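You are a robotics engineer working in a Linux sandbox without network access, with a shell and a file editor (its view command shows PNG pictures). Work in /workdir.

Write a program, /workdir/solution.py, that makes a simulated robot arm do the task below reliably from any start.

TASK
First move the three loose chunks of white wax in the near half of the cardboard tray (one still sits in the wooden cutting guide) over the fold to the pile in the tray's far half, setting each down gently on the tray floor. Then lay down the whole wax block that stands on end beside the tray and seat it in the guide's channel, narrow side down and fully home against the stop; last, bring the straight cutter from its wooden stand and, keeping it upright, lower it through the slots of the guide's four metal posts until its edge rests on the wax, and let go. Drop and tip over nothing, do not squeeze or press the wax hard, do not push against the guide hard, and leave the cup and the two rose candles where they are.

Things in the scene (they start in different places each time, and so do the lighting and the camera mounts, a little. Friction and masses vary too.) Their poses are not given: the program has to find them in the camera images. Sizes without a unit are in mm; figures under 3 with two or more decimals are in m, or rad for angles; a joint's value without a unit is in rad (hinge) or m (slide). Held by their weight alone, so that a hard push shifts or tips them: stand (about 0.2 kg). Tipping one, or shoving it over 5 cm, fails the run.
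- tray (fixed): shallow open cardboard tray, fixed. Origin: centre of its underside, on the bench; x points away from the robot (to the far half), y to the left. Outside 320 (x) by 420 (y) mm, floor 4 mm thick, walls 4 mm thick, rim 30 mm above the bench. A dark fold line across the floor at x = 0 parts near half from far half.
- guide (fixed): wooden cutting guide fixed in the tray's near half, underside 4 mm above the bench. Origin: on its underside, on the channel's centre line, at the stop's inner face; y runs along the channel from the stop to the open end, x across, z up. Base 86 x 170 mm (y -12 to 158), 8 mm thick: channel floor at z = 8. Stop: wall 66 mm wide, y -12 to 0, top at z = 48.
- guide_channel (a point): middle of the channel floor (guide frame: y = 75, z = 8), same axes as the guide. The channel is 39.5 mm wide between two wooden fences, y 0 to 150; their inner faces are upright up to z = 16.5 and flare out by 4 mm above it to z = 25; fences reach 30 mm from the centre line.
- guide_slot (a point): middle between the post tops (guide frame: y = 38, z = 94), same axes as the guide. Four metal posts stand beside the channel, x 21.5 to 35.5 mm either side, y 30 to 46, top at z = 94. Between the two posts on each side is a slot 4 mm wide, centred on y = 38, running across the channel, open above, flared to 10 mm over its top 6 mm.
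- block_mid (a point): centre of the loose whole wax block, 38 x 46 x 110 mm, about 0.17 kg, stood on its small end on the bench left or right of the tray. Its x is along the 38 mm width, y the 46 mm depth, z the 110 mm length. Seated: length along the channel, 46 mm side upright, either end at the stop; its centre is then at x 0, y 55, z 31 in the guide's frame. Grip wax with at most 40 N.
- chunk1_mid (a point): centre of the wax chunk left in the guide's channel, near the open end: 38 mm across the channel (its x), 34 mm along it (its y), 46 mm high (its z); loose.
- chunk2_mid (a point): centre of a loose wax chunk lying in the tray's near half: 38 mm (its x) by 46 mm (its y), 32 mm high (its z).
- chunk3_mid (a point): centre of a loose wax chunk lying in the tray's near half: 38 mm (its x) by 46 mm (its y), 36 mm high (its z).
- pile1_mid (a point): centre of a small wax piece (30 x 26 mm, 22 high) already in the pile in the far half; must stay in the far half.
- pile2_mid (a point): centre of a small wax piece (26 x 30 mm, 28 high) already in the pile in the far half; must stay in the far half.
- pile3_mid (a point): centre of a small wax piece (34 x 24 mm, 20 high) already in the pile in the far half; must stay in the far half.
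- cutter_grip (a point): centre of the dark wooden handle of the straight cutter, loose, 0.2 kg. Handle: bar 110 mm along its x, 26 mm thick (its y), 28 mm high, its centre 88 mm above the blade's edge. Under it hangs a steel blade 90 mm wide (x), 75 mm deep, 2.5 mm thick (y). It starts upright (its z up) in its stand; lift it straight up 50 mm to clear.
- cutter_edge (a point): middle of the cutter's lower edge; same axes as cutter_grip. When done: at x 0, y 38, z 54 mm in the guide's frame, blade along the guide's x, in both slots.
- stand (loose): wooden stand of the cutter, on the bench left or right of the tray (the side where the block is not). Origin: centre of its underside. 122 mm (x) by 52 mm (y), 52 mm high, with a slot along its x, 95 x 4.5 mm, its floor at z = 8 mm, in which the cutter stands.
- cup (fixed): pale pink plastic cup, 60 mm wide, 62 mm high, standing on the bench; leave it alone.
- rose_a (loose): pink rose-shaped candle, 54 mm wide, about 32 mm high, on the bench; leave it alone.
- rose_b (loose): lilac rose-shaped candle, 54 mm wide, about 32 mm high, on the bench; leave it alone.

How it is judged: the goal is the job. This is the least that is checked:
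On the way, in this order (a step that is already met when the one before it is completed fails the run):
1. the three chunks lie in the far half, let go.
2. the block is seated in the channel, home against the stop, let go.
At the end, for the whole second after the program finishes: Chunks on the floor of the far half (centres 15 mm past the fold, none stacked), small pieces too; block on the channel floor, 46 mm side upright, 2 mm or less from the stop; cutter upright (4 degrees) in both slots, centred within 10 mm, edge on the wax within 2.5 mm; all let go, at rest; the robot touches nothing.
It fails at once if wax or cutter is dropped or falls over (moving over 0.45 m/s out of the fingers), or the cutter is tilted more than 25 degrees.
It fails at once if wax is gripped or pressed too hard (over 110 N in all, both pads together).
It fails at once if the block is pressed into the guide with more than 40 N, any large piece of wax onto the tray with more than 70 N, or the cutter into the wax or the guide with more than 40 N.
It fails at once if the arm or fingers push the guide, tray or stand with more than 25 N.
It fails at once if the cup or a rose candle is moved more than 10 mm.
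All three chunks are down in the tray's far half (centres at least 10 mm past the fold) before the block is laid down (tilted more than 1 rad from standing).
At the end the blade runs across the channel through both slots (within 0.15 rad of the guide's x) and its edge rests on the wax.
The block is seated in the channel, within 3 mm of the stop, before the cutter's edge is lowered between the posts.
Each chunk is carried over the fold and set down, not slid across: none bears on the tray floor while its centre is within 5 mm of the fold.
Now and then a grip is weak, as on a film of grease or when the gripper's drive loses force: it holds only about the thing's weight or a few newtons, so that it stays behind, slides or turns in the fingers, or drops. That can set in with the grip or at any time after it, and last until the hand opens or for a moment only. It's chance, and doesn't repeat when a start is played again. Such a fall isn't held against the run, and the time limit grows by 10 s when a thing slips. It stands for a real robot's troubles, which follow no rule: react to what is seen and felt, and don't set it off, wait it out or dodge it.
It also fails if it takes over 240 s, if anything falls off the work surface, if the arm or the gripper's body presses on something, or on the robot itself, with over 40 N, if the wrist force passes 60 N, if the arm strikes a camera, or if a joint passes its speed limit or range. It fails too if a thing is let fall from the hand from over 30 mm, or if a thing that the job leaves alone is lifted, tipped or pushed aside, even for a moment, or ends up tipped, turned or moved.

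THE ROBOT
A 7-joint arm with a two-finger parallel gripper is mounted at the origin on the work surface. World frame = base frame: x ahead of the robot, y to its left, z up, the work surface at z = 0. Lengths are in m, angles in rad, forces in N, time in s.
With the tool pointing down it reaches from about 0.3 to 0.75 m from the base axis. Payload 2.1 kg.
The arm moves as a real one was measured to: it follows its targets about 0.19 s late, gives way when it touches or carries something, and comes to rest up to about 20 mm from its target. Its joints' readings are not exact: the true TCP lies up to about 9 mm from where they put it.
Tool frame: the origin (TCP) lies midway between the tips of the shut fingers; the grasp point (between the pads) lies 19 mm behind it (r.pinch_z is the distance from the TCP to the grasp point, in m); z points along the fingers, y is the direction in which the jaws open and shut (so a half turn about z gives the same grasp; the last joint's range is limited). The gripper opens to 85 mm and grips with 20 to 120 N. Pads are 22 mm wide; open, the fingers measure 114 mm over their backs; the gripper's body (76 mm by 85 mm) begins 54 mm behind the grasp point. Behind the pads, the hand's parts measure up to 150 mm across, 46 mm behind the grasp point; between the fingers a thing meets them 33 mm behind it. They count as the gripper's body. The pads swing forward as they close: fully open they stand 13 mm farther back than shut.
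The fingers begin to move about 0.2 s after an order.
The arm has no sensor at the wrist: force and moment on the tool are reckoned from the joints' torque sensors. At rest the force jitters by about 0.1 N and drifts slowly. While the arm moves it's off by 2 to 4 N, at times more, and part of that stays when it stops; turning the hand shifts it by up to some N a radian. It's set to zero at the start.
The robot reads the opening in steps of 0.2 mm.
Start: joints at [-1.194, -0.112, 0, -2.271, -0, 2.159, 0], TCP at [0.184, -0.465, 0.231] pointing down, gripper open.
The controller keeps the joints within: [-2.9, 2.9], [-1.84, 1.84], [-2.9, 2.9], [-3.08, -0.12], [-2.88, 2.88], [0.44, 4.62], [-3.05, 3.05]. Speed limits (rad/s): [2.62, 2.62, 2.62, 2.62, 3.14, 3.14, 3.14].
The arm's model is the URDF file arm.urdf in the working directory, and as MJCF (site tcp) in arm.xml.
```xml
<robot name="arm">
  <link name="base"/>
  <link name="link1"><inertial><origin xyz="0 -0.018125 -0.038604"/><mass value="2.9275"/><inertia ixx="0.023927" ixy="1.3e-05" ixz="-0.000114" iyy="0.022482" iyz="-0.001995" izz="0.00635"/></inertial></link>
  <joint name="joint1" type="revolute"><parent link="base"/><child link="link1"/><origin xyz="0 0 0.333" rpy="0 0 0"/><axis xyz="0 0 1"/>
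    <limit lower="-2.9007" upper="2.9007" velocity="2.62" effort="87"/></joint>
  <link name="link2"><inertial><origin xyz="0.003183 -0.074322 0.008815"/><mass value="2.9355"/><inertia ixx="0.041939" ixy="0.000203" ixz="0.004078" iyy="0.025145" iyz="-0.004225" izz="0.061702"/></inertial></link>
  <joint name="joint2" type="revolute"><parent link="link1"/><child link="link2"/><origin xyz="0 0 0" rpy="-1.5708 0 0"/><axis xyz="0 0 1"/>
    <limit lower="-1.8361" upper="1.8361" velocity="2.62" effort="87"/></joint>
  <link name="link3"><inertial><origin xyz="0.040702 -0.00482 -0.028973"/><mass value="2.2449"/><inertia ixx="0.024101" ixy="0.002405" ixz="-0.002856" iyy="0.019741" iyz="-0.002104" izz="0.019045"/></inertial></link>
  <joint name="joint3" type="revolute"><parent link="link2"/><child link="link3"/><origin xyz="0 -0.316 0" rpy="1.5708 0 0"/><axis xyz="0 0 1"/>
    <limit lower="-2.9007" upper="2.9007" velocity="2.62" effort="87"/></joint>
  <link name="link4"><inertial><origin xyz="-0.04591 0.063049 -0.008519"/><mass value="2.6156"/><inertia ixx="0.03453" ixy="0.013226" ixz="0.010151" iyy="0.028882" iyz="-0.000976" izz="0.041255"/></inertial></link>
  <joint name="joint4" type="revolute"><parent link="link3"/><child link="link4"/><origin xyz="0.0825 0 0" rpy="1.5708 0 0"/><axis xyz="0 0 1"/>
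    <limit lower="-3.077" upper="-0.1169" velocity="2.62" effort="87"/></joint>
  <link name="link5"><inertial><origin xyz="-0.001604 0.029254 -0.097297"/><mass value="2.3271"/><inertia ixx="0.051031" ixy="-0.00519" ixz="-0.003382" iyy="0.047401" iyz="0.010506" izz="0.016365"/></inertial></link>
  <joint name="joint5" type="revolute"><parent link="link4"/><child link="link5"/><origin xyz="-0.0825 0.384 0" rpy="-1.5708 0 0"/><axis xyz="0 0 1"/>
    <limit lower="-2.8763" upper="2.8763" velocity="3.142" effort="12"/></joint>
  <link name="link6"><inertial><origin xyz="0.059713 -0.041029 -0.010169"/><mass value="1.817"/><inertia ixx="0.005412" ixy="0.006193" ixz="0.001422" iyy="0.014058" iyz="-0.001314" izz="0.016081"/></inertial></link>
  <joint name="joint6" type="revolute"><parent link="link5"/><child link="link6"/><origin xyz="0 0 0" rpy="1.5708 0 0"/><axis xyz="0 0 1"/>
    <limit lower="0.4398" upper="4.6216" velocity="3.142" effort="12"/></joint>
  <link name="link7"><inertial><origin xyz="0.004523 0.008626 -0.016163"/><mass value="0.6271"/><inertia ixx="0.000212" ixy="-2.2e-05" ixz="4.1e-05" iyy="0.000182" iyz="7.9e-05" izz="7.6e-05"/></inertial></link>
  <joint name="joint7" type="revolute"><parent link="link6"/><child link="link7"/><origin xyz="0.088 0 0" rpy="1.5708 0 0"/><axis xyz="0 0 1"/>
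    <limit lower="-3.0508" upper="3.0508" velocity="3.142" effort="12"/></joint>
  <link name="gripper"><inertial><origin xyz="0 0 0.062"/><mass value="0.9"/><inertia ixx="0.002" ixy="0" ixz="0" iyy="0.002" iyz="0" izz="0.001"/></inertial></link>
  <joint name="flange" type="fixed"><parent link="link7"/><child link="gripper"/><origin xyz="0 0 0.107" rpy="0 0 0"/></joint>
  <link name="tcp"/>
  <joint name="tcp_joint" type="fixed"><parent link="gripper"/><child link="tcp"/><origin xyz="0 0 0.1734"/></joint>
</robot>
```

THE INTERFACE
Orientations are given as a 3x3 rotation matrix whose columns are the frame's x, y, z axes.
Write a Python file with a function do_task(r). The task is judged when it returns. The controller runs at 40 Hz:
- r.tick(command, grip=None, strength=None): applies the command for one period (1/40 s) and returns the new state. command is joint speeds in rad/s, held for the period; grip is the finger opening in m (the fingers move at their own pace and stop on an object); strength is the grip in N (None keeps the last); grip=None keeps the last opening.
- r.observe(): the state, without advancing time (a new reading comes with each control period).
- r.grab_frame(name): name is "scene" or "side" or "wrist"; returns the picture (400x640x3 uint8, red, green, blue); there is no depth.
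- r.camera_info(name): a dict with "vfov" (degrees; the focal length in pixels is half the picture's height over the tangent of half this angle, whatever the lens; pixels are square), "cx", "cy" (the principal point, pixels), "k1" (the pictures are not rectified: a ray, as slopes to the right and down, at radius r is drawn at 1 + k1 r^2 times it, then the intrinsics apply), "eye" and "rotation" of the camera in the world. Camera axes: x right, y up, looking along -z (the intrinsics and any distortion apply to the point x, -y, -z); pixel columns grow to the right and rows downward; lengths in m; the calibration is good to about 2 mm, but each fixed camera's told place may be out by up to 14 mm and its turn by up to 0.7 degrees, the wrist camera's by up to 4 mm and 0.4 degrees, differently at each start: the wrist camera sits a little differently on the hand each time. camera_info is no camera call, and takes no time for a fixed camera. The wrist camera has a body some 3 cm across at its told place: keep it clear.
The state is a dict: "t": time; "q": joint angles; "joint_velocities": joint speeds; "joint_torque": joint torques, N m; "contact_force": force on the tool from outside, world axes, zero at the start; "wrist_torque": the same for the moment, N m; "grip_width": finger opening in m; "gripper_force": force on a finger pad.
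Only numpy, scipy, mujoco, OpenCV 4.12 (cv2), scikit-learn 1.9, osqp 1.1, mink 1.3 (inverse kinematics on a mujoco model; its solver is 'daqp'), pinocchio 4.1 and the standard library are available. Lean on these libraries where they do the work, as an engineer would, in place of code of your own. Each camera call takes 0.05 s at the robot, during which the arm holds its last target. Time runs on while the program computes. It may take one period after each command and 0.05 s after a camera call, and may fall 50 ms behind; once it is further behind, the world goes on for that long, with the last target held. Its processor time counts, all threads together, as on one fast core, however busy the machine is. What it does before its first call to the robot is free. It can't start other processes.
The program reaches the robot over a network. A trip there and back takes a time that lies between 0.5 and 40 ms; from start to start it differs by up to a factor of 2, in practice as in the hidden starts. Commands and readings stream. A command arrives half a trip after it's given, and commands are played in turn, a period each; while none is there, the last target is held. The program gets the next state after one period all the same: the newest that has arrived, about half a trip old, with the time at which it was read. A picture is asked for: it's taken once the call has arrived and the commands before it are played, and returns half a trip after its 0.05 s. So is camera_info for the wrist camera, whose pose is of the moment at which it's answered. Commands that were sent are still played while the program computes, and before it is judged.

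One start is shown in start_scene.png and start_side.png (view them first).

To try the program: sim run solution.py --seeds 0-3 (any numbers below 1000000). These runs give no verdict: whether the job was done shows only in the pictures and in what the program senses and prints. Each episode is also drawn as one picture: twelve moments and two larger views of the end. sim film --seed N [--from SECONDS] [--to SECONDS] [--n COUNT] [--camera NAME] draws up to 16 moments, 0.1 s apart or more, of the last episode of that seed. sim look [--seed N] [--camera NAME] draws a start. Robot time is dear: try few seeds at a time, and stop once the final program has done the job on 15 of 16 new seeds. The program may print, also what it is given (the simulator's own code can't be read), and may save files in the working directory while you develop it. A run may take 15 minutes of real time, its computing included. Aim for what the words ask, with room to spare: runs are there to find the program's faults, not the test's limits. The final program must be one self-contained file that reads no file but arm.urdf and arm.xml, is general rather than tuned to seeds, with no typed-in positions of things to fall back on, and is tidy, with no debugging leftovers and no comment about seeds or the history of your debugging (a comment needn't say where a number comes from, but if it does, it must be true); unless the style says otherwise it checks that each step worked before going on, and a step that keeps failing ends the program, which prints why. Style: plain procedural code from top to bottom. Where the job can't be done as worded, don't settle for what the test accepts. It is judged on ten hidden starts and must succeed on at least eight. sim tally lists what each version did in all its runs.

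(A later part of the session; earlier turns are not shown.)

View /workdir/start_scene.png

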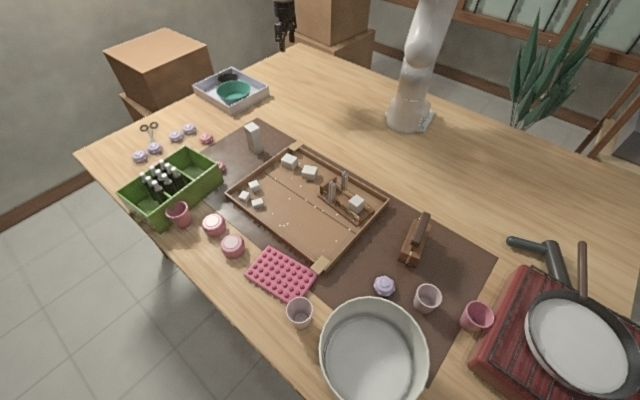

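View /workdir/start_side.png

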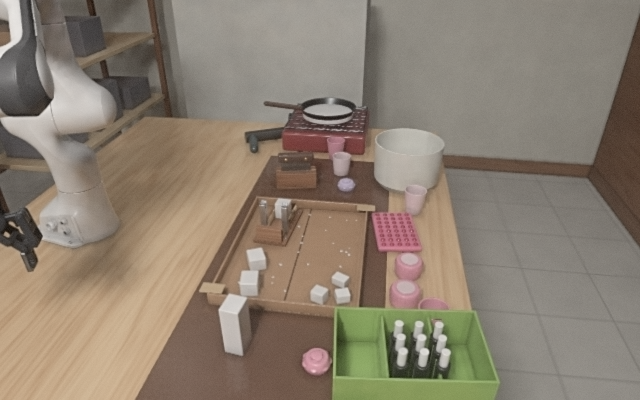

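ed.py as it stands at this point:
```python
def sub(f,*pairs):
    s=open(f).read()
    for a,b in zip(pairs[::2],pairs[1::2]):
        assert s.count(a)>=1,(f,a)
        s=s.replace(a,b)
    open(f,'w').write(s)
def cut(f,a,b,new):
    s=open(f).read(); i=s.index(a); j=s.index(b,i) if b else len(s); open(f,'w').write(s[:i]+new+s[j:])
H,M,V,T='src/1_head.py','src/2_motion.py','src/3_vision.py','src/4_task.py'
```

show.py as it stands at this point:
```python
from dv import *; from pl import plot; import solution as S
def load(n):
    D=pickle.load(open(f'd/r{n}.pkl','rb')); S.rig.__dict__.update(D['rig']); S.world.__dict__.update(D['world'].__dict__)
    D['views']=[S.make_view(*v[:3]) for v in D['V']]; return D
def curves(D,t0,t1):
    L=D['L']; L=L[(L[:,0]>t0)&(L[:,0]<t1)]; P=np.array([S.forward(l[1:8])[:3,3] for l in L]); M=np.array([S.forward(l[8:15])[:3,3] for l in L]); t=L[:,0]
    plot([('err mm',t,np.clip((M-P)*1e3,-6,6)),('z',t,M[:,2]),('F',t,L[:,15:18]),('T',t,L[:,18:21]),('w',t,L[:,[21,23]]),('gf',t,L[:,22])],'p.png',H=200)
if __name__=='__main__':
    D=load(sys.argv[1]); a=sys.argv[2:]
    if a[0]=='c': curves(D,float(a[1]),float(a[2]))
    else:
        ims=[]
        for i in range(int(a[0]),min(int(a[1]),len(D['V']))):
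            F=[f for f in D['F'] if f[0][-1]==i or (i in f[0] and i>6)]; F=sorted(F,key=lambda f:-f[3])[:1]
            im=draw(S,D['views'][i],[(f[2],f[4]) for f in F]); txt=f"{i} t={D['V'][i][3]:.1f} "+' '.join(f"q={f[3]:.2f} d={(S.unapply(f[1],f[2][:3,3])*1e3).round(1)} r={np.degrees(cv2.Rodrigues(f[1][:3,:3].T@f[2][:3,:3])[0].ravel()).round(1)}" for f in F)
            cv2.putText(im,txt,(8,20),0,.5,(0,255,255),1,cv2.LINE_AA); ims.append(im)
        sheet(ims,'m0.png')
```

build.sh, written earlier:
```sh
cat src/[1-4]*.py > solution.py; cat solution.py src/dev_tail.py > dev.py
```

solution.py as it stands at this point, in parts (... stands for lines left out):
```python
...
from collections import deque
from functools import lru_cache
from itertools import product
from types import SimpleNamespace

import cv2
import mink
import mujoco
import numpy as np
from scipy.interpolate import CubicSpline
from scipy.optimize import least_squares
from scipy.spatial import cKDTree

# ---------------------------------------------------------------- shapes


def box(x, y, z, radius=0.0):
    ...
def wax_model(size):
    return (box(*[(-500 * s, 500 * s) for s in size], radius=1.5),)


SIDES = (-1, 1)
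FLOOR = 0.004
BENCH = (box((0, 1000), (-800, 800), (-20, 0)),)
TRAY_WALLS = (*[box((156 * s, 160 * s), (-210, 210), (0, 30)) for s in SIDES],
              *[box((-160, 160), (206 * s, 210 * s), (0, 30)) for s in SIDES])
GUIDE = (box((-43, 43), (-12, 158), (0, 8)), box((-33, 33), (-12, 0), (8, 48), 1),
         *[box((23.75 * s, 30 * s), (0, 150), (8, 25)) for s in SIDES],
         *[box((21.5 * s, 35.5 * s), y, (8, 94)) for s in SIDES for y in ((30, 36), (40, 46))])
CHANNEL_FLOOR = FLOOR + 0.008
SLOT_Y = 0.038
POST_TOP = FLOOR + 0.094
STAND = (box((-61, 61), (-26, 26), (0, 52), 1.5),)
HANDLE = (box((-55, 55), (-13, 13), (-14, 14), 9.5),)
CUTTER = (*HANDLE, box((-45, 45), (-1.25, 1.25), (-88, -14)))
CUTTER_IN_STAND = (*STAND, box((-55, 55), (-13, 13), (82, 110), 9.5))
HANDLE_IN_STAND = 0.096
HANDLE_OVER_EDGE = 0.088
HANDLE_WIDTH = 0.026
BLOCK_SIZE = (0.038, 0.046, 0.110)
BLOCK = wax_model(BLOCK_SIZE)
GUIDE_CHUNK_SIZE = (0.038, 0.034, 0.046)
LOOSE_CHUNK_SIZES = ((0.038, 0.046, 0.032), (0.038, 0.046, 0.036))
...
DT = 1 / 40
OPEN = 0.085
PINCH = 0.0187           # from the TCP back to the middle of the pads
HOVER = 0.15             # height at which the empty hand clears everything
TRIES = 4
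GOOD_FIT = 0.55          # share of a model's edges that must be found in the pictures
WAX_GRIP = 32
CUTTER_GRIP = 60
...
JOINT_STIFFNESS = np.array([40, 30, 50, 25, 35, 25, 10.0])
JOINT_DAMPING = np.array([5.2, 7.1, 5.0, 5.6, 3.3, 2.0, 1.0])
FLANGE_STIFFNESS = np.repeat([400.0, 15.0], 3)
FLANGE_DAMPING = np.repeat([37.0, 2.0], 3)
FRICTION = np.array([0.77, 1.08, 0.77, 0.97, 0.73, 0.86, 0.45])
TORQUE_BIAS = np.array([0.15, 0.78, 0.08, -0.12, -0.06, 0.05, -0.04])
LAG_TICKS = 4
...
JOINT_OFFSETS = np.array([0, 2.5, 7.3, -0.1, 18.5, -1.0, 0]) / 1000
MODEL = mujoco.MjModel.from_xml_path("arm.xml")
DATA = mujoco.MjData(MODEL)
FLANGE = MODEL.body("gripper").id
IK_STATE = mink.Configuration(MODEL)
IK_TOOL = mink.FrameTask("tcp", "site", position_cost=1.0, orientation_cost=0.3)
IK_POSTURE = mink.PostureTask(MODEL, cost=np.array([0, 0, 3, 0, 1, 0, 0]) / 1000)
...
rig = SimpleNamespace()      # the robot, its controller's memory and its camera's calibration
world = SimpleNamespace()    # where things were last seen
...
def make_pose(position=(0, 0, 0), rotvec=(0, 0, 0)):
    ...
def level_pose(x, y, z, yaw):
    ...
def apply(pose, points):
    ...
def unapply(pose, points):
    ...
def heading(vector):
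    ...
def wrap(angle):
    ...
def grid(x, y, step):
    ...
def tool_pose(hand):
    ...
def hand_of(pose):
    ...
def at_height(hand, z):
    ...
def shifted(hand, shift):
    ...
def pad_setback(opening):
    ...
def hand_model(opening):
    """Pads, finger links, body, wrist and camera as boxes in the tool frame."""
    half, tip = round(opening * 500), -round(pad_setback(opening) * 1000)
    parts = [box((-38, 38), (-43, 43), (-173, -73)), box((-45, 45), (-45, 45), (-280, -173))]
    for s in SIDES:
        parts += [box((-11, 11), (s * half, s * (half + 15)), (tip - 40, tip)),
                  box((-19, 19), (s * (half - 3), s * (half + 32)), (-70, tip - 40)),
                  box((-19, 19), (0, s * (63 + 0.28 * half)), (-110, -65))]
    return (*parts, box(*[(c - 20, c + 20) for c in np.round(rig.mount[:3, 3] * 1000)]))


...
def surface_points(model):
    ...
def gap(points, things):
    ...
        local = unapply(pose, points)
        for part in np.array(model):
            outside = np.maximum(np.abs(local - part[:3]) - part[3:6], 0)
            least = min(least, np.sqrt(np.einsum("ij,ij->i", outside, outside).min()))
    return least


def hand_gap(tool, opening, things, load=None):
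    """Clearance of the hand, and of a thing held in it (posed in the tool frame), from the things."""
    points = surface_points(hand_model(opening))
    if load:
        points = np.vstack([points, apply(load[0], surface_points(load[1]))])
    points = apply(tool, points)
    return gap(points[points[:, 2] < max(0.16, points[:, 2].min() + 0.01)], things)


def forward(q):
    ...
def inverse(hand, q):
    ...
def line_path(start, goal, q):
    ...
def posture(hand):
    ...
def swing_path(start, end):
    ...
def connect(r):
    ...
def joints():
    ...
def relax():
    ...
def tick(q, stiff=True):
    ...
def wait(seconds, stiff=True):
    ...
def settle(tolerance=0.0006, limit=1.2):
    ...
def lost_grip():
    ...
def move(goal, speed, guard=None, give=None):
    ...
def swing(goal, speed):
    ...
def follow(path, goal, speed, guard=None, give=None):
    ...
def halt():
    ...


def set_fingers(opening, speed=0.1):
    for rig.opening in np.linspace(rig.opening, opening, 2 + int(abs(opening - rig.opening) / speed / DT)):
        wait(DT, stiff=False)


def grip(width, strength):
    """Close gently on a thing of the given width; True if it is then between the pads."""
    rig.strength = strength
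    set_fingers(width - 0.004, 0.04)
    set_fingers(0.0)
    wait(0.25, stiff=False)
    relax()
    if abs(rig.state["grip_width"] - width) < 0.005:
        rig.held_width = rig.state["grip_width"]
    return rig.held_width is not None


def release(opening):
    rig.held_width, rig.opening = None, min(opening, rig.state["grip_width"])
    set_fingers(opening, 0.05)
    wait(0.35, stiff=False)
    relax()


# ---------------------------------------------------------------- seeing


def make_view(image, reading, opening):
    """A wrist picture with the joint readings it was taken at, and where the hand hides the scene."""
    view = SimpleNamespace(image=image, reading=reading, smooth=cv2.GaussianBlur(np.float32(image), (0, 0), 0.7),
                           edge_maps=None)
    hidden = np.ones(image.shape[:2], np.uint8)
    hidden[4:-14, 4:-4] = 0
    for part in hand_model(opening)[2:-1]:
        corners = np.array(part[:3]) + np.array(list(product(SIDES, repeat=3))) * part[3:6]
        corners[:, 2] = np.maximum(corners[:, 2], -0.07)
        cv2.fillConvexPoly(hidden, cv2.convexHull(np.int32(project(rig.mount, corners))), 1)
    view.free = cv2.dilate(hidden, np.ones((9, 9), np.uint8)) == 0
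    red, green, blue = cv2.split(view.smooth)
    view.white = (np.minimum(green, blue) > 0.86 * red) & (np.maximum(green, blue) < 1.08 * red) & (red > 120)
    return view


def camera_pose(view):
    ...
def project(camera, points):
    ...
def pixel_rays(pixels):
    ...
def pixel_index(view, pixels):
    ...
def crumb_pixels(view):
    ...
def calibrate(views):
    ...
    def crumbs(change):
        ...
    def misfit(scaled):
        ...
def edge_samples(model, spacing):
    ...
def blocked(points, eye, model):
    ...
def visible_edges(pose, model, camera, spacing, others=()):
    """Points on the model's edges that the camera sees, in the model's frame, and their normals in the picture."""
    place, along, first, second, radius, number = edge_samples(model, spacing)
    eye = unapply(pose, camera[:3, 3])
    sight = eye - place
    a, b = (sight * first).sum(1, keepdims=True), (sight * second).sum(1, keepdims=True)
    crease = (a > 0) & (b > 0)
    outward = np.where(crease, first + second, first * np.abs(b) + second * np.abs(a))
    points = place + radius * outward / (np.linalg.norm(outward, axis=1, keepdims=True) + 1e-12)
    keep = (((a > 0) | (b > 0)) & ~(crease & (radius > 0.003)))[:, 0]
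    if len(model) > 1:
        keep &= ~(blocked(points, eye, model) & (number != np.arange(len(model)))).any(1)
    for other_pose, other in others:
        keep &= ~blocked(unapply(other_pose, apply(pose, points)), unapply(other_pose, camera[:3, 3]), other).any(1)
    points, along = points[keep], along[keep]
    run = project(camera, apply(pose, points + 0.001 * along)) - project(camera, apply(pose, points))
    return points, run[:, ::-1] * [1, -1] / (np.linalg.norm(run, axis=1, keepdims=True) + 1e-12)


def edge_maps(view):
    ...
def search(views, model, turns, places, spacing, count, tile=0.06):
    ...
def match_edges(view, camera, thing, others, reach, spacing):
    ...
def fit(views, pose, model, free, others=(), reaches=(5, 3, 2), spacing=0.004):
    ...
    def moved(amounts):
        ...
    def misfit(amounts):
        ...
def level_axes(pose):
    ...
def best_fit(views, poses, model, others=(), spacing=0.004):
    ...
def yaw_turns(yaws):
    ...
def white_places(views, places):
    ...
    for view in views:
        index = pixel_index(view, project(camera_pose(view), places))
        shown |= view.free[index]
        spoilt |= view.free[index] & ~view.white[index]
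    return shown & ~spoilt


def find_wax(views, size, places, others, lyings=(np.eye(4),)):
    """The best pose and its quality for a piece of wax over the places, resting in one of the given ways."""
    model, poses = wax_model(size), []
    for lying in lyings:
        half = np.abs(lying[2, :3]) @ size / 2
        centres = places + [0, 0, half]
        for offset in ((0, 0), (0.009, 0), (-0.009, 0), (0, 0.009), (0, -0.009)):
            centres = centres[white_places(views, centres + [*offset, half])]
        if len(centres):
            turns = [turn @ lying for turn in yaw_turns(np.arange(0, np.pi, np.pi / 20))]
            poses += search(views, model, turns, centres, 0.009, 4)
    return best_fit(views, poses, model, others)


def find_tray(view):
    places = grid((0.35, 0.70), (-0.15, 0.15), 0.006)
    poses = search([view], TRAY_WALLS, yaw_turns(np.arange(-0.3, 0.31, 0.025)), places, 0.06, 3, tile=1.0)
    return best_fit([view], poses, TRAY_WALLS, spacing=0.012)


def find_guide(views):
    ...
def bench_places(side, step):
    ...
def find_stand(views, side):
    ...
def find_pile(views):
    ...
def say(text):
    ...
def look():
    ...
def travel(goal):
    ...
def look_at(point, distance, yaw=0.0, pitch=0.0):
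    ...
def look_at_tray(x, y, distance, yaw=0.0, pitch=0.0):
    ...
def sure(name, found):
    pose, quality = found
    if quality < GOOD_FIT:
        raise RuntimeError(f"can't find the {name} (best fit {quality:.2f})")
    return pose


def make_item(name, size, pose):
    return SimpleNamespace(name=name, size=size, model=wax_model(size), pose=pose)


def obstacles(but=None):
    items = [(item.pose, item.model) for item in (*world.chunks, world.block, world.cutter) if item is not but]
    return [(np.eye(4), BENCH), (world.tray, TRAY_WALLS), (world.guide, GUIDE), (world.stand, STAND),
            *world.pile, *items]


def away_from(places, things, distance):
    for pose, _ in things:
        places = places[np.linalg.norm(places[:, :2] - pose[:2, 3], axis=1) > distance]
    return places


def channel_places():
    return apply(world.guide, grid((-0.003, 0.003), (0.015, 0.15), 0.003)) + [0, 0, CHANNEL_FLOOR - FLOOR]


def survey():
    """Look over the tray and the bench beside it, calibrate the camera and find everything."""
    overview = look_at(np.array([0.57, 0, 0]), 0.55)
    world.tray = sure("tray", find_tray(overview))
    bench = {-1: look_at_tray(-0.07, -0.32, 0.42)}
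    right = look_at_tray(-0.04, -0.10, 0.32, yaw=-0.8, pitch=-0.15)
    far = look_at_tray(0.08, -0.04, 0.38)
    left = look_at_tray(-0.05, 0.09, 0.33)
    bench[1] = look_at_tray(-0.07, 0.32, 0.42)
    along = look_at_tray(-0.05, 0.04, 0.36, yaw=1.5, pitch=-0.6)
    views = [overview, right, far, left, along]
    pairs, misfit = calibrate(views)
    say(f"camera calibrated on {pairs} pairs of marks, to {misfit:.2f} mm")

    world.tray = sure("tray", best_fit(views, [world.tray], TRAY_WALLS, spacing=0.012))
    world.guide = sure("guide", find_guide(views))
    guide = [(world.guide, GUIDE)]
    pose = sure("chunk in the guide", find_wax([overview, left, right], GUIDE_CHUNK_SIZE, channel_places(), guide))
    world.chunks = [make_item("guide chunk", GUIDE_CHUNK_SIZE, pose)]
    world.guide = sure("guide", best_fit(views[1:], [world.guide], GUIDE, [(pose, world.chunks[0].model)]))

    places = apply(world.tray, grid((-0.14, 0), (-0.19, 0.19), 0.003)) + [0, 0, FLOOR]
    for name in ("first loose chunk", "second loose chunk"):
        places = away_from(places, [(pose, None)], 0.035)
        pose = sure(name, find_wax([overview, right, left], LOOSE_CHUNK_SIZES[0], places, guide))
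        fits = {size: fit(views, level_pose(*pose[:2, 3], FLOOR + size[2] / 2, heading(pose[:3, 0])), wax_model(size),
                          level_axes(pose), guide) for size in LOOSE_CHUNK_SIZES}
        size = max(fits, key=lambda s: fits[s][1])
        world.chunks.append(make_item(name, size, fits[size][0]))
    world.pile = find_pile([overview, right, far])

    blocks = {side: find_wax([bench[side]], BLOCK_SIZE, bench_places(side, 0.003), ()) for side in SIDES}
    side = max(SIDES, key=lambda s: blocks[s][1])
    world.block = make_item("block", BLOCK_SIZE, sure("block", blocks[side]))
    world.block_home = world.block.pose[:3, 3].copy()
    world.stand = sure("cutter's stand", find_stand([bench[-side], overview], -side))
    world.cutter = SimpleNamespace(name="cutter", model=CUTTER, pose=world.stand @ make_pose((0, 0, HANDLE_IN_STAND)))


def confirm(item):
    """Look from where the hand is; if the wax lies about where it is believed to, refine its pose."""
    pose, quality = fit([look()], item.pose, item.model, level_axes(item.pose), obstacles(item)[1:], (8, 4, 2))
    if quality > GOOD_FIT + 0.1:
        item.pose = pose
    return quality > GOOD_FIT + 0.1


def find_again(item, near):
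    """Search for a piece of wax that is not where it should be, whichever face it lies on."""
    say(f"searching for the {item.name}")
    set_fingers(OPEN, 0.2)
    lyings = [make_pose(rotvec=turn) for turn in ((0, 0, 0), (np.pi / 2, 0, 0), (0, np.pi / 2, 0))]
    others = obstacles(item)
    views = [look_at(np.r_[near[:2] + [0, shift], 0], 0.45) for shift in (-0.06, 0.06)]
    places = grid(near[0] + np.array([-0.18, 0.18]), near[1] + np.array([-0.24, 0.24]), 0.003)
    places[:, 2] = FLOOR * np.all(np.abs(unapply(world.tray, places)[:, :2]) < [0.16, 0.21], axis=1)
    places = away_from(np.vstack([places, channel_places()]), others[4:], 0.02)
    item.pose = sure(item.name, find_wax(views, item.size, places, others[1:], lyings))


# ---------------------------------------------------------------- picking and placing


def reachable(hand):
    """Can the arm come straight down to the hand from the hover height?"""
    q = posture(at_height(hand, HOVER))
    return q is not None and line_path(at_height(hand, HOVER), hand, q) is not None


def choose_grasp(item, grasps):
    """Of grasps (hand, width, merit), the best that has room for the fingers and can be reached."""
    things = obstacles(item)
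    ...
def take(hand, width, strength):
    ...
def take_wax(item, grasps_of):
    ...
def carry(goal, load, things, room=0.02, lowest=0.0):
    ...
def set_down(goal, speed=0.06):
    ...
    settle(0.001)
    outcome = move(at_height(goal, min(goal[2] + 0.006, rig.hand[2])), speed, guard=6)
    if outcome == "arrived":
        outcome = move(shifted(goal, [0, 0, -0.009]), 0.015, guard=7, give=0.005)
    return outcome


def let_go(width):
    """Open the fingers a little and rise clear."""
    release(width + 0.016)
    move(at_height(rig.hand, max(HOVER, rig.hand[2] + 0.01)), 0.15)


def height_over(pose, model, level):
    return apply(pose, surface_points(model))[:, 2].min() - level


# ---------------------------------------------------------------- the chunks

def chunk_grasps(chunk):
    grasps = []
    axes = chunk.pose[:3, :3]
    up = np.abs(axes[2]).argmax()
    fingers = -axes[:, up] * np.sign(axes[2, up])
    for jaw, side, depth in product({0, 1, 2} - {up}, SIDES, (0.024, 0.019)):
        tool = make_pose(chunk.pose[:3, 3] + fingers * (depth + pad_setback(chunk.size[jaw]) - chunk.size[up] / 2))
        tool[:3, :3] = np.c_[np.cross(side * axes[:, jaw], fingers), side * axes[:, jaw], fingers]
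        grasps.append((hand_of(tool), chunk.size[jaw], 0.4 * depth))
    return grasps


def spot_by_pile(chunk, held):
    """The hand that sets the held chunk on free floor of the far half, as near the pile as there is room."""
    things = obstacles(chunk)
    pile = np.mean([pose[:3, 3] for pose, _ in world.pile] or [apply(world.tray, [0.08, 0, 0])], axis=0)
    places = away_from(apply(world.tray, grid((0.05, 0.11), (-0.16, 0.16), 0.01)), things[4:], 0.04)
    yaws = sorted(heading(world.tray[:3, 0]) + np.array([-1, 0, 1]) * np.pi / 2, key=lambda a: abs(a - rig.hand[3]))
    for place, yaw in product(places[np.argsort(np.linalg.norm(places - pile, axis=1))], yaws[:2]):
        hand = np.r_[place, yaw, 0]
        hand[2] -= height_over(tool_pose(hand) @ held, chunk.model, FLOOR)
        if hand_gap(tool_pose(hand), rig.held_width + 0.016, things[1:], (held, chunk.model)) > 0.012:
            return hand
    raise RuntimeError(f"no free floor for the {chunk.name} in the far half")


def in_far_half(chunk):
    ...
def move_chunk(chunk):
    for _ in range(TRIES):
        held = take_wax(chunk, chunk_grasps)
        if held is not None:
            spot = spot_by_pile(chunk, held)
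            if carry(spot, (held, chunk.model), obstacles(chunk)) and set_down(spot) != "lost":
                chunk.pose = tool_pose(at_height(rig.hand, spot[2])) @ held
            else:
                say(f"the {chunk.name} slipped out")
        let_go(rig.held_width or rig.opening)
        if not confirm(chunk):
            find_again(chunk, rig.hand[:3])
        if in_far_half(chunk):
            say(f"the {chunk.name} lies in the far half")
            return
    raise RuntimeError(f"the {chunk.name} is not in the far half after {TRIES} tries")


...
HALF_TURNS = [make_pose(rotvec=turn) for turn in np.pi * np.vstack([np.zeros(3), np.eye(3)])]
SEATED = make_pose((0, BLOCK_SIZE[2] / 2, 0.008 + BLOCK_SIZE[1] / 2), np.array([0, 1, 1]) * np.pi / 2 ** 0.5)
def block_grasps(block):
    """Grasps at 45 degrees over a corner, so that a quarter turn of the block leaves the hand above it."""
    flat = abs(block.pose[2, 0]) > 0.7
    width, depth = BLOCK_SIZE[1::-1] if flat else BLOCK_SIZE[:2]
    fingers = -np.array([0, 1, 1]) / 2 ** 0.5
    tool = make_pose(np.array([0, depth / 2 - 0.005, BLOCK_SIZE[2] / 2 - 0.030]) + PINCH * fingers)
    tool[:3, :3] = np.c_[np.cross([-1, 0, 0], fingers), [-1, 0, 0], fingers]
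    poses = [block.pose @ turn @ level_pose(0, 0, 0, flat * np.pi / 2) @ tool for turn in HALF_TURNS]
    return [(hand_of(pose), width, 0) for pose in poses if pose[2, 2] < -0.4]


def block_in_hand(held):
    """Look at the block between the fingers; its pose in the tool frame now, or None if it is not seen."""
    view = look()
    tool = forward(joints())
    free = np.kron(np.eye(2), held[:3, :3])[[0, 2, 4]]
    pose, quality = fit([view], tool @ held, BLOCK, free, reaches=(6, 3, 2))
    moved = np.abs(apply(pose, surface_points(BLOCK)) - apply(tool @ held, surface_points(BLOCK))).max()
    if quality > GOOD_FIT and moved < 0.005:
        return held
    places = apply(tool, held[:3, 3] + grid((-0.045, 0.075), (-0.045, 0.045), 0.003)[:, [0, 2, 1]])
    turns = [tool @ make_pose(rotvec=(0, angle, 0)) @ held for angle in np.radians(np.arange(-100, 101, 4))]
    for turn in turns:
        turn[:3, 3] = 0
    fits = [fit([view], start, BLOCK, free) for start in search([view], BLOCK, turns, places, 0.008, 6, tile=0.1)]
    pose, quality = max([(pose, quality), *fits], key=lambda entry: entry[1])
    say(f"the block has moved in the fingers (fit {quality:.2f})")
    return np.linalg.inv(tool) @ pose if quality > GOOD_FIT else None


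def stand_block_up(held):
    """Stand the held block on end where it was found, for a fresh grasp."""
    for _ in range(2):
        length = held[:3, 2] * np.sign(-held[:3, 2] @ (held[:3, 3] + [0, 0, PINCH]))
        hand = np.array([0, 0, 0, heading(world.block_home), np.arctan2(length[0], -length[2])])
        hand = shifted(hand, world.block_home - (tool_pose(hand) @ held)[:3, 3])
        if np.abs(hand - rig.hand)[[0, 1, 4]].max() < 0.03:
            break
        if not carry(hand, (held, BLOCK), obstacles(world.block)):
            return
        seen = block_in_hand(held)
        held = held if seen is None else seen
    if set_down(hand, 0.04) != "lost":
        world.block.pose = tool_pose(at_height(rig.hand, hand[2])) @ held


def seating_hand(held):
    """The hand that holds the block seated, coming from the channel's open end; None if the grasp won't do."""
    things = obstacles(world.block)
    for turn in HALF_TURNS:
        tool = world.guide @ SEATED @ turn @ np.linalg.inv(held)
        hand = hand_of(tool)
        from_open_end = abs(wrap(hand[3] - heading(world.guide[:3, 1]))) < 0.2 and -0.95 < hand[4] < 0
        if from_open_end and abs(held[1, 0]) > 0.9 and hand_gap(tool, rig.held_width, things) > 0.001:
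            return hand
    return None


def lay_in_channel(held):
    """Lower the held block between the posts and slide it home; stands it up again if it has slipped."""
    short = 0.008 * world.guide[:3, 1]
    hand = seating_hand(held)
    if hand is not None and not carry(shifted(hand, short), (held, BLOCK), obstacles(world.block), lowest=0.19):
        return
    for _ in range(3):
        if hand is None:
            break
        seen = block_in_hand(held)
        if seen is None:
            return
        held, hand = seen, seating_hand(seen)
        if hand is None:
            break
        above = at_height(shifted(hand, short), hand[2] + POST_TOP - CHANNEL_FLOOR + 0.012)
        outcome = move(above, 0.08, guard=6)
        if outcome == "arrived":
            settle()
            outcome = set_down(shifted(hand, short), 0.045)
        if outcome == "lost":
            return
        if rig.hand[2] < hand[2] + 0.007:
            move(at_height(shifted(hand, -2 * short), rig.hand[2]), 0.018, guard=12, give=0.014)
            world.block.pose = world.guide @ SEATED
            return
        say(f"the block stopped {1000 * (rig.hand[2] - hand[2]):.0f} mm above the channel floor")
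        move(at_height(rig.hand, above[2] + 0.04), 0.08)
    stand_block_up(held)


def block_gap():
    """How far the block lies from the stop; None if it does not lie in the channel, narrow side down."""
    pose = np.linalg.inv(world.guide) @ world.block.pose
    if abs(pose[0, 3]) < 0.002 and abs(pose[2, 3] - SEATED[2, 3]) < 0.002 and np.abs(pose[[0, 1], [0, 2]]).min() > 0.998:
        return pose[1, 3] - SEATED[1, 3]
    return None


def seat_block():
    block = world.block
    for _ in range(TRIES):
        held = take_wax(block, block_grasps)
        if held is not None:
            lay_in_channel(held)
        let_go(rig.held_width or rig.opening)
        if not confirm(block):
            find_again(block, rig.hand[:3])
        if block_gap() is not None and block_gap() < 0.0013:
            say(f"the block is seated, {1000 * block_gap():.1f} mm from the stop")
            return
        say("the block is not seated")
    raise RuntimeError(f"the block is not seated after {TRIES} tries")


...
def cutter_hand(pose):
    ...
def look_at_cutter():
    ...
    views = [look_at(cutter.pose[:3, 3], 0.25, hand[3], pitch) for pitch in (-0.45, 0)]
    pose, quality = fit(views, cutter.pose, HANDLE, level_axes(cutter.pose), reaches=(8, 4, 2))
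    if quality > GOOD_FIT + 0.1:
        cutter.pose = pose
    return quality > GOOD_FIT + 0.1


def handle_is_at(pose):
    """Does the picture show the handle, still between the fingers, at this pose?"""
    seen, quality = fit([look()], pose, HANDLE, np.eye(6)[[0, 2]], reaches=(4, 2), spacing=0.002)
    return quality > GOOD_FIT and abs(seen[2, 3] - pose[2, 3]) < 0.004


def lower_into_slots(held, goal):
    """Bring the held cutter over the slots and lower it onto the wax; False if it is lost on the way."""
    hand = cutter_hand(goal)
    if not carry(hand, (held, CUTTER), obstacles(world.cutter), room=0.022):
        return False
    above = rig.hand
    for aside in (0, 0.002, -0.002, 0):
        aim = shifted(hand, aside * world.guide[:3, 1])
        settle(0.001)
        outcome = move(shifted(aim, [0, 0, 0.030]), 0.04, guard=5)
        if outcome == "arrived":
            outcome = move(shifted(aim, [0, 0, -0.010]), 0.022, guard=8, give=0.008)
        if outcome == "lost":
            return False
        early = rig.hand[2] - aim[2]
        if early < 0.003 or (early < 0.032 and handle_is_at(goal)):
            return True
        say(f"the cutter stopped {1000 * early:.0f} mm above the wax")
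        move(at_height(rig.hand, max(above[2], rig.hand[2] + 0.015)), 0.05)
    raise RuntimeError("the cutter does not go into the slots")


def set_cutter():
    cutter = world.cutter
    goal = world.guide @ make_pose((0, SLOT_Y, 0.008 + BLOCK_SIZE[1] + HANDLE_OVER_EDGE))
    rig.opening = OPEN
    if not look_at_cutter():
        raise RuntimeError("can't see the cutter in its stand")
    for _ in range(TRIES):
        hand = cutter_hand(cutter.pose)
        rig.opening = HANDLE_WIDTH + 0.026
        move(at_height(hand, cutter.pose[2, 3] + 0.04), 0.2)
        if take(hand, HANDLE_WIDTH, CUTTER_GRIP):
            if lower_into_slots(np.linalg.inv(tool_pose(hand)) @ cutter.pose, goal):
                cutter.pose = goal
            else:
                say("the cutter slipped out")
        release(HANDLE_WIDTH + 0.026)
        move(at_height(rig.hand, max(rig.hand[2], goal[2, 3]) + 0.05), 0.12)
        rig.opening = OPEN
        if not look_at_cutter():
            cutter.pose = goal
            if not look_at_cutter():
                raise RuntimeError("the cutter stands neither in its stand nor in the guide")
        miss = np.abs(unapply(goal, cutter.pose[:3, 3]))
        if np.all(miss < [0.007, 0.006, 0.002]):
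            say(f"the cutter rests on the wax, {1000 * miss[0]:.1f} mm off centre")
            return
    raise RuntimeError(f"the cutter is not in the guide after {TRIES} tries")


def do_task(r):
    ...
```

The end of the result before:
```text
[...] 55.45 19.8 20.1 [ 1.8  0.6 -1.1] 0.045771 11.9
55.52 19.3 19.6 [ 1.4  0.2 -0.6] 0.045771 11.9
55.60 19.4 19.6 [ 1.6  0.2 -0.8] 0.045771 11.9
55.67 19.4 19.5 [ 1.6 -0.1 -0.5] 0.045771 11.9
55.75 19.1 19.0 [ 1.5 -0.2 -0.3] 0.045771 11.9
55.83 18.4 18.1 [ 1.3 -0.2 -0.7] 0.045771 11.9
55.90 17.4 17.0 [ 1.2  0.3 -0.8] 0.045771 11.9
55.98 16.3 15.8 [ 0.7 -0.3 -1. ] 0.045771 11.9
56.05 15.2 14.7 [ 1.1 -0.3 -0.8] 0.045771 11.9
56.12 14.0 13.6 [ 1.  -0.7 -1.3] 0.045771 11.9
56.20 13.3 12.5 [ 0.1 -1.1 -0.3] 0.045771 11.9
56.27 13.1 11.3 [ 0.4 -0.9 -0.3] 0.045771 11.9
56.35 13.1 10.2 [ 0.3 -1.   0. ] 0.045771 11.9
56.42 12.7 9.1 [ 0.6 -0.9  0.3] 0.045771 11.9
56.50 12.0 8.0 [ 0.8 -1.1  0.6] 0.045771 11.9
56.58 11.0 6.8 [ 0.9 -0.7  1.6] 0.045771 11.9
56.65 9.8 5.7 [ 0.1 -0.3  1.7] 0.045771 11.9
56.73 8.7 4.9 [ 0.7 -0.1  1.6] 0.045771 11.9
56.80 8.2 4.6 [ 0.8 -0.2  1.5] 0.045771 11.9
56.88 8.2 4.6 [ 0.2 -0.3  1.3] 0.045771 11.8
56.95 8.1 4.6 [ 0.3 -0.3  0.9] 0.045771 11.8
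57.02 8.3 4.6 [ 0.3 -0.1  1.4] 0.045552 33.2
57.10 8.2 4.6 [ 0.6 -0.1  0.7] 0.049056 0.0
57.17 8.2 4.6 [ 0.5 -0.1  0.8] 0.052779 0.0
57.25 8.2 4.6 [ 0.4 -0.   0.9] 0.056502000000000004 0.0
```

```bash
cd /workdir; python - <<'E'
from ed import *
cut(H,"def gap(","def hand_gap",'''def distances(points, things):
    """For each point, the distance to the nearest of the things."""
    squares = np.full(len(points), np.inf)
    for pose, model in things:
        local = unapply(pose, points)
        for part in np.array(model):
            outside = np.maximum(np.abs(local - part[:3]) - part[3:6], 0)
            squares = np.minimum(squares, np.einsum("ij,ij->i", outside, outside))
    return np.sqrt(squares)


''')
sub(H,"    return gap(points[points[:, 2] < max(0.16, points[:, 2].min() + 0.01)], things)","    return distances(points[points[:, 2] < max(0.18, points[:, 2].min() + 0.01)], things).min()",
"box((-19, 19), (0, s * (63 + 0.28 * half)), (-110, -65))","box((-19, 19), (s * half, s * (63 + 0.28 * half)), (-110, -65))",
"radius=1.5),)","radius=2),)","from scipy.optimize","from scipy.ndimage import label\nfrom scipy.optimize")
cut(M,"def grip(",None,'''def grip(width, strength):
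    """Close gently on a thing of the given width; True if it is then firmly between the pads."""
    rig.strength = strength
    set_fingers(width - 0.004, 0.04)
    set_fingers(0.0)
    wait(0.25, stiff=False)
    relax()
    if abs(rig.state["grip_width"] - width) < 0.005 and not weak_grip():
        rig.held_width = rig.state["grip_width"]
    return rig.held_width is not None


def release(spread):
    """If the fingers are closing on something, open them by the spread."""
    rig.held_width = None
    if rig.opening == 0:
        rig.opening = rig.state["grip_width"]
        set_fingers(min(rig.opening + spread, OPEN), 0.05)
        wait(0.35, stiff=False)
        relax()


''')
sub(M,"def move(",'''def weak_grip():
    return rig.state["gripper_force"] < 0.6 * rig.strength


def move(''')
cut(V,"def find_wax","def find_tray",'''def white_cores(views, places, offsets):
    """The places that look white at all the offsets from them."""
    for offset in offsets:
        places = places[white_places(views, places + offset)]
    return places


def find_wax(views, size, places, others, lyings=LYINGS[:1]):
    """The best pose and its quality for a piece of wax over the places, resting in one of the given ways."""
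    model, poses = wax_model(size), []
    for lying in lyings:
        half = np.abs(lying[2, :3]) @ size / 2
        centres = white_cores(views, places + [0, 0, half], grid((-0.007, 0.007), (-0.007, 0.007), 0.007) + [0, 0, half])
        if len(centres):
            turns = [turn @ lying for turn in yaw_turns(np.arange(0, np.pi, np.pi / 20))]
            poses += search(views, model, turns, centres, 0.009, 4)
    return best_fit(views, poses, model, others)


def find_tilted_wax(views, size, around, others):
    """The same for a piece that leans on something: start from the lump of space that looks white from all sides."""
    step = 0.005
    corner = np.r_[around[:2] - [0.15, 0.22], 0.012]
    cells = corner + step * np.argwhere(np.ones((60, 88, 24)))
    cells = white_cores(views, cells, 0.009 * np.vstack([np.eye(3), -np.eye(3)]))
    cells = cells[distances(cells, others) > 0.006]
    if len(cells) < 10:
        return None, 0.0
    index = tuple(np.round((cells - corner) / step).astype(int).T)
    space = np.zeros((60, 88, 24), bool)
    space[index] = True
    lumps = label(space)[0][index]
    lump = cells[lumps == np.bincount(lumps).argmax()]
    lengthwise = np.eye(4)
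    lengthwise[:3, :3] = np.linalg.eigh(np.cov(lump.T))[1]
    lengthwise[:3, 0] *= np.linalg.det(lengthwise)
    rolls = yaw_turns(np.arange(6) * np.pi / 6)
    turns = [lengthwise @ roll for roll in rolls] + [roll @ lying for roll in rolls for lying in LYINGS]
    fits = [fit(views, make_pose(lump.mean(0)) @ turn, wax_model(size), np.eye(6), others, (12, 10, 7, 5, 3, 2), 0.008)
            for turn in turns]
    return max(fits, key=lambda entry: entry[1])


''')
sub(V,"def make_view(","""LYINGS = [make_pose(rotvec=turn) for turn in ((0, 0, 0), (np.pi / 2, 0, 0), (0, np.pi / 2, 0))]


def make_view(""","seeing\n\n\nLY","seeing\n\nLY")
sub(V,"    for other_pose, other in others:\n","    for other_pose, other in others:\n")
sub(T,"""def make_item(name, size, pose):
    return SimpleNamespace(name=name, size=size, model=wax_model(size), pose=pose)""",'''def make_item(name, size, pose, views=()):
    """A piece of wax, with the views that show it where it now lies."""
    return SimpleNamespace(name=name, size=size, model=wax_model(size), pose=pose, views=list(views))''',
'sure("block", blocks[side]))','sure("block", blocks[side]), [bench[side]])',
"away_from(places, [(pose, None)], 0.035)","away_from(places, [(chunk.pose, chunk.model) for chunk in world.chunks], 0.012)")
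cut(T,"def away_from","def channel_places",'''def away_from(places, things, distance):
    """The places on the ground over which the centre of a piece of wax would be clear of the things."""
    return places[distances(places + [0, 0, 0.017], things) > distance]


''')
cut(T,"def confirm","# ---------------------------------------------------------------- picking",'''def confirm(item):
    """Look from where the hand is; if the wax lies about where it is believed to, refine its pose."""
    view, others, free = look(), obstacles(item)[1:], level_axes(item.pose)
    pose, quality = fit([view], item.pose, item.model, free, others, (8, 4, 2))
    if quality < GOOD_FIT:
        return False
    if item.views and np.linalg.norm(pose[:3, 3] - item.pose[:3, 3]) < 0.004:
        pose = fit([*item.views, view], item.pose, item.model, free, others, (3, 2))[0]
    item.pose = pose
    return True


def find_again(item):
    """Search around the hand for a piece of wax that is not where it should be, however it lies."""
    say(f"searching for the {item.name}")
    rig.opening = OPEN
    near, others = np.r_[rig.hand[:2], 0], obstacles(item)[1:]
    views = [look_at(near + [0, shift, 0], 0.42, yaw) for shift, yaw in ((0.05, 0.8), (0, 0), (-0.05, -0.8))]
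    places = near + grid((-0.18, 0.18), (-0.24, 0.24), 0.003)
    places[:, 2] = FLOOR * np.all(np.abs(unapply(world.tray, places)[:, :2]) < [0.16, 0.21], axis=1)
    places = away_from(np.vstack([places, channel_places()]), others, 0.006)
    found = find_wax(views, item.size, places, others, LYINGS)
    if found[1] < 0.75:
        found = max(found, find_tilted_wax(views, item.size, near, others), key=lambda entry: entry[1])
    item.pose, item.views = sure(item.name, found), views


''')
cut(T,"def reachable","def carry",'''def above(hand):
    return at_height(hand, max(HOVER, hand[2] + 0.07))


def reachable(hand):
    """Can the arm come straight down to the hand from above?"""
    q = posture(above(hand))
    return q is not None and line_path(above(hand), hand, q) is not None


def choose_grasp(item, grasps):
    """Of grasps (tool pose, width, merit), the best that has room for the fingers and can be reached."""
    things, rated = obstacles(item), []
    for tool, width, merit in grasps:
        hand = hand_of(tool)
        room = hand_gap(tool_pose(hand), width + 0.02, things)
        if room > 0.001 and abs(tool[2, 1]) < 0.5 and tool[2, 2] < -0.4:
            rated.append((min(room, 0.006) + merit - 0.03 * abs(tool[2, 1]), tool, width))
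    for _, tool, width in sorted(rated, key=lambda entry: -entry[0]):
        if reachable(hand_of(tool)):
            return tool, width
    raise RuntimeError(f"no room to grasp the {item.name}")


def take(hand, width, strength):
    """Come down around a thing and grip it; True if it is held."""
    move(at_height(hand, rig.hand[2]), 0.1)
    if move(hand, 0.1, guard=7) != "arrived":
        say("the fingers met something on the way down")
        return False
    settle()
    if not grip(width, strength):
        say(f"poor grip: {1000 * rig.state['grip_width']:.0f} mm, {rig.state['gripper_force']:.0f} N")
    return rig.held_width is not None


def take_wax(item, grasps):
    """Pick a grasp, check the wax from above it and grip; returns its pose in the tool frame, or None."""
    tool, width = choose_grasp(item, grasps)
    held = np.linalg.inv(tool) @ item.pose
    rig.opening = width + 0.02
    travel(above(hand_of(tool)))
    if not confirm(item):
        return None
    item.views = []
    hand = hand_of(item.pose @ np.linalg.inv(held))
    hand[3] = rig.hand[3] + wrap(hand[3] - rig.hand[3])
    return held if take(hand, width, WAX_GRIP) else None


def lift_off(height, has_moved):
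    """Lift the load a little; if the grip then feels weak or the load has moved in it, put it back."""
    start = rig.hand
    if move(shifted(start, [0, 0, height]), 0.06) == "lost":
        return False
    if not (has_moved() or weak_grip()):
        return True
    say("the grip does not hold: putting it back")
    move(start, 0.03, guard=7, give=0.005)
    return False


''')
cut(T,"def let_go","def height_over",'''def let_go():
    """Open the fingers a little and rise clear."""
    release(0.016)
    move(at_height(rig.hand, max(HOVER, rig.hand[2] + 0.01)), 0.15)


''')
sub(T,"grasps.append((hand_of(tool), chunk.size[jaw], 0.4 * depth))","grasps.append((tool, chunk.size[jaw], 0.4 * depth - 0.0006 * abs(hand_of(tool)[3])))",
"(-0.16, 0.16), 0.01)), things[4:], 0.04)","(-0.16, 0.16), 0.01)), things[1:], 0.028)",
"take_wax(chunk, chunk_grasps)","take_wax(chunk, chunk_grasps(chunk))","let_go(rig.held_width or rig.opening)","let_go()","find_again(chunk, rig.hand[:3])","find_again(chunk)",
"flat = abs(block.pose[2, 0]) > 0.7","flat = abs(block.pose[2, 0]) > max(abs(block.pose[2, 1]), 0.3)",
"""    poses = [block.pose @ turn @ level_pose(0, 0, 0, flat * np.pi / 2) @ tool for turn in HALF_TURNS]
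    return [(hand_of(pose), width, 0) for pose in poses if pose[2, 2] < -0.4]""","""    tools = [block.pose @ turn @ level_pose(0, 0, 0, flat * np.pi / 2) @ tool for turn in HALF_TURNS]
    return [(tool, width, -0.001 * abs(hand_of(tool)[3] - heading(world.guide[:3, 1]))) for tool in tools]""")
cut(T,"def block_in_hand","def block_gap",'''def block_in_hand(held):
    """Look at the block between the fingers: its new pose in the tool frame if it is seen to have moved, else None."""
    view = look()
    tool = forward(joints())
    believed = tool @ held
    free = np.kron(np.eye(2), held[:3, :3])[[0, 2, 4]]
    pose, quality = fit([view], believed, BLOCK, free, reaches=(6, 3, 2))
    if quality < 0.75:
        places = apply(tool, held[:3, 3] + grid((-0.03, 0.06), (-0.045, 0.045), 0.003)[:, [0, 2, 1]])
        turns = [tool @ make_pose(rotvec=(0, angle, 0)) @ held for angle in np.radians(np.arange(-60, 61, 4))]
        starts = search([view], BLOCK, [make_pose(-turn[:3, 3]) @ turn for turn in turns], places, 0.008, 6, tile=1.0)
        other = max([fit([view], start, BLOCK, free) for start in starts], key=lambda entry: entry[1])
        if other[1] > quality + 0.15:
            pose, quality = other
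    moved = np.linalg.norm(apply(pose - believed, surface_points(BLOCK)), axis=1).max()
    if quality < GOOD_FIT or moved < 0.006:
        return None
    say(f"the block has moved {1000 * moved:.0f} mm in the fingers")
    return np.linalg.inv(tool) @ pose


def stand_block_up(held):
    """Stand the held block on end where it was first found, for a fresh grasp."""
    say("standing the block up for a fresh grasp")
    for _ in range(2):
        upward = held[:3, 2] * np.sign(-held[:3, 2] @ (held[:3, 3] + [0, 0, PINCH]))
        hand = np.array([0, 0, 0, rig.hand[3], np.arctan2(upward[0], -upward[2])])
        hand = shifted(hand, world.block_home - (tool_pose(hand) @ held)[:3, 3])
        if not carry(hand, (held, BLOCK), obstacles(world.block)):
            return
        moved = block_in_hand(held)
        if moved is None:
            break
        held = moved
    if set_down(hand, 0.05) != "lost":
        world.block.pose = tool_pose(at_height(rig.hand, hand[2])) @ held


def seating_hand(held):
    """The hand that holds the block seated, leaning over the channel's open end; None if the grasp won't do."""
    for turn in HALF_TURNS:
        tool = world.guide @ SEATED @ turn @ np.linalg.inv(held)
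        hand = hand_of(tool)
        suits = abs(held[1, 0]) > 0.9 and abs(wrap(hand[3] - heading(world.guide[:3, 1]))) < 0.2 and -0.88 < hand[4] < 0
        if suits and hand_gap(tool, rig.held_width, obstacles(world.block)) > 0.001:
            return hand
    return None


def lay_in_channel(held):
    """Lower the held block between the posts and slide it home; stands it up again if the grasp won't do."""
    short = 0.008 * world.guide[:3, 1]
    hand = seating_hand(held)
    if hand is not None and not carry(shifted(hand, short), (held, BLOCK), obstacles(world.block), lowest=0.17):
        return
    for _ in range(3 if hand is not None else 0):
        moved = block_in_hand(held)
        if moved is not None:
            held, hand = moved, seating_hand(moved)
            if hand is None:
                break
        over_posts = at_height(shifted(hand, short), hand[2] + POST_TOP - CHANNEL_FLOOR + 0.012)
        outcome = move(over_posts, 0.08, guard=6)
        if outcome == "arrived":
            outcome = set_down(shifted(hand, short), 0.05)
        if outcome == "lost" or lost_grip():
            return
        if rig.hand[2] < hand[2] + 0.007:
            move(at_height(shifted(hand, -2 * short), rig.hand[2]), 0.018, guard=12, give=0.009)
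            world.block.pose = world.guide @ SEATED
            return
        say(f"the block stopped {1000 * (rig.hand[2] - hand[2]):.0f} mm above the channel floor")
        if move(at_height(rig.hand, over_posts[2] + 0.04), 0.08) == "lost":
            return
    stand_block_up(held)


''')
sub(T,"""        held = take_wax(block, block_grasps)
        if held is not None:
""","""        held = take_wax(block, block_grasps(block))
        if held is not None and lift_off(0.009, lambda: block_in_hand(held) is not None):
""","find_again(block, rig.hand[:3])","find_again(block)","block_gap() < 0.0013","block_gap() < 0.0015")
cut(T,"def handle_is_at","def lower_into",'''def handle_drop(held):
    """How far the handle is seen to have slid down the fingers."""
    view = look()
    believed = forward(joints()) @ held
    fits = [fit([view], believed @ make_pose((0, 0, -drop)), HANDLE, np.eye(6)[[0, 2]], reaches=(4, 2), spacing=0.002)
            for drop in np.arange(0, 0.031, 0.005)]
    pose, quality = max(fits, key=lambda entry: entry[1])
    return believed[2, 3] - pose[2, 3] if quality > max(GOOD_FIT, fits[0][1] + 0.15) else 0.0


''')
sub(T,"(early < 0.032 and handle_is_at(goal))","(early < 0.032 and early < handle_drop(held) + 0.007)","room=0.022","room=0.028",
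"    above = rig.hand\n","    over_posts = rig.hand[2]\n","max(above[2], rig.hand[2] + 0.015)","max(over_posts, rig.hand[2] + 0.015)")
sub(T,"""        if take(hand, HANDLE_WIDTH, CUTTER_GRIP):
            if lower_into_slots(np.linalg.inv(tool_pose(hand)) @ cutter.pose, goal):""","""        held = np.linalg.inv(tool_pose(hand)) @ cutter.pose
        if take(hand, HANDLE_WIDTH, CUTTER_GRIP) and lift_off(0.02, lambda: handle_drop(held) > 0.005):
            if lower_into_slots(held, goal):""","release(HANDLE_WIDTH + 0.026)","release(0.026)")
E
sh build.sh; cat > t6.py <<'E'
from show import *
import itertools
rng=np.random.default_rng(0)
def paint(v,pose,size):
    im=v.image.copy(); cam=S.camera_pose(v); h=np.array(size)/2-.0003
    big=cv2.resize(im,None,fx=4,fy=4,interpolation=cv2.INTER_NEAREST)
    for ax,s in itertools.product(range(3),(-1,1)):
        n=pose[:3,ax]*s
        if n@(cam[:3,3]-pose[:3,3]-n*h[ax])>0:
            c=np.array([p for p in itertools.product((-1,1),repeat=3) if p[ax]==s])*h
            g=150+65*n[2]+25*n[0]+10*n[1]; cv2.fillConvexPoly(big,cv2.convexHull(np.int32((S.project(cam,S.apply(pose,c))+.5)*4)),(g,g-2,g-4))
    return S.make_view(cv2.resize(big,(640,400),interpolation=cv2.INTER_AREA),v.reading,.085)
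D=load(8840); W=S.world; V=D['views']; print([len(D['F'])])
vs=[V[2],V[3],V[0]]
ch=[f for f in D['F'] if f[0][0] in (7,9,11) and len(f[0])==1]
others=[(W.tray,S.TRAY_WALLS),(W.guide,S.GUIDE),*W.pile,*[(f[2],f[4]) for f in ch],([f for f in D['F'] if f[0]==[13]][0][2],S.BLOCK)]
for size in [(.038,.046,.034),S.BLOCK_SIZE]:
  for k in range(8):
    a=rng.uniform(0,6.3); P=S.make_pose(rotvec=np.array([np.cos(a),np.sin(a),0])*rng.uniform(.15,.6))@S.level_pose(0,0,0,rng.uniform(0,3))@S.LYINGS[rng.integers(1,3)]
    P[:3,3]=S.apply(W.tray,[.05,rng.uniform(-.03,.03),0]); P[2,3]=0; P[2,3]=.004-S.height_over(P,S.wax_model(size),0)
    pv=[paint(v,P,size) for v in vs]; t=time.process_time()
    Q,q=S.find_tilted_wax(pv,size,P[:3,3]+[.02,.05,0],others)
    print(size,'q %.2f'%q,'t %.1f'%(time.process_time()-t),None if Q is None else ((Q[:3,3]-P[:3,3]).round(4)*1e3,np.degrees(np.arccos(np.abs(np.diag(Q[:3,:3].T@P[:3,:3])).clip(0,1))).round(1)))
E
OMP_NUM_THREADS=1 python t6.py
```

```text
[49]
(0.038, 0.046, 0.034) q 0.95 t 2.9 (array([-0.4, -0.2,  1.1]), array([0.4, 0.3, 0.3]))
(0.038, 0.046, 0.034) q 0.90 t 2.7 (array([-0.4, -0.2,  1.2]), array([0.3, 0.3, 0.1]))
(0.038, 0.046, 0.034) q 0.68 t 2.8 (array([-0.1, -0.2,  0.5]), array([ 1. , 72.7, 72.7]))
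(0.038, 0.046, 0.034) q 0.94 t 2.6 (array([-0.2,  0. ,  0.5]), array([0.2, 0.2, 0.1]))
(0.038, 0.046, 0.034) q 0.91 t 2.6 (array([-0.8, -0.3,  2. ]), array([0.2, 0.1, 0.1]))
(0.038, 0.046, 0.034) q 0.98 t 3.1 (array([-0.6, -0.3,  1.2]), array([0.1, 0.4, 0.4]))
(0.038, 0.046, 0.034) q 0.99 t 2.8 (array([-0.4, -0.1,  1.1]), array([0.2, 0. , 0.2]))
(0.038, 0.046, 0.034) q 0.98 t 2.8 (array([-0.6, -0.2,  1.6]), array([0.2, 0. , 0.2]))
(0.038, 0.046, 0.11) q 0.97 t 2.8 (array([-0.2, -0.2,  0.9]), array([0.2, 0.2, 0.3]))
(0.038, 0.046, 0.11) q 0.91 t 2.9 (array([-0.4, -0.4,  1.5]), array([0.2, 0.2, 0.1]))
(0.038, 0.046, 0.11) q 0.98 t 3.3 (array([-0.1,  0. ,  0.3]), array([0. , 0.1, 0.1]))
(0.038, 0.046, 0.11) q 0.89 t 3.2 (array([ 1.6, -0.7, -0. ]), array([4.8, 4.8, 0.6]))
(0.038, 0.046, 0.11) q 0.96 t 2.8 (array([-0.4,  0.1,  1. ]), array([0.2, 0.1, 0.2]))
(0.038, 0.046, 0.11) q 0.98 t 3.2 (array([-0.4,  0. ,  1.7]), array([0.6, 0.2, 0.6]))
(0.038, 0.046, 0.11) q 0.99 t 3.1 (array([-0.3, -0.1,  0.6]), array([0.4, 0.2, 0.4]))
(0.038, 0.046, 0.11) q 0.97 t 3.4 (array([-0.2, -0.2,  0.9]), array([0.3, 0.3, 0.2]))
```

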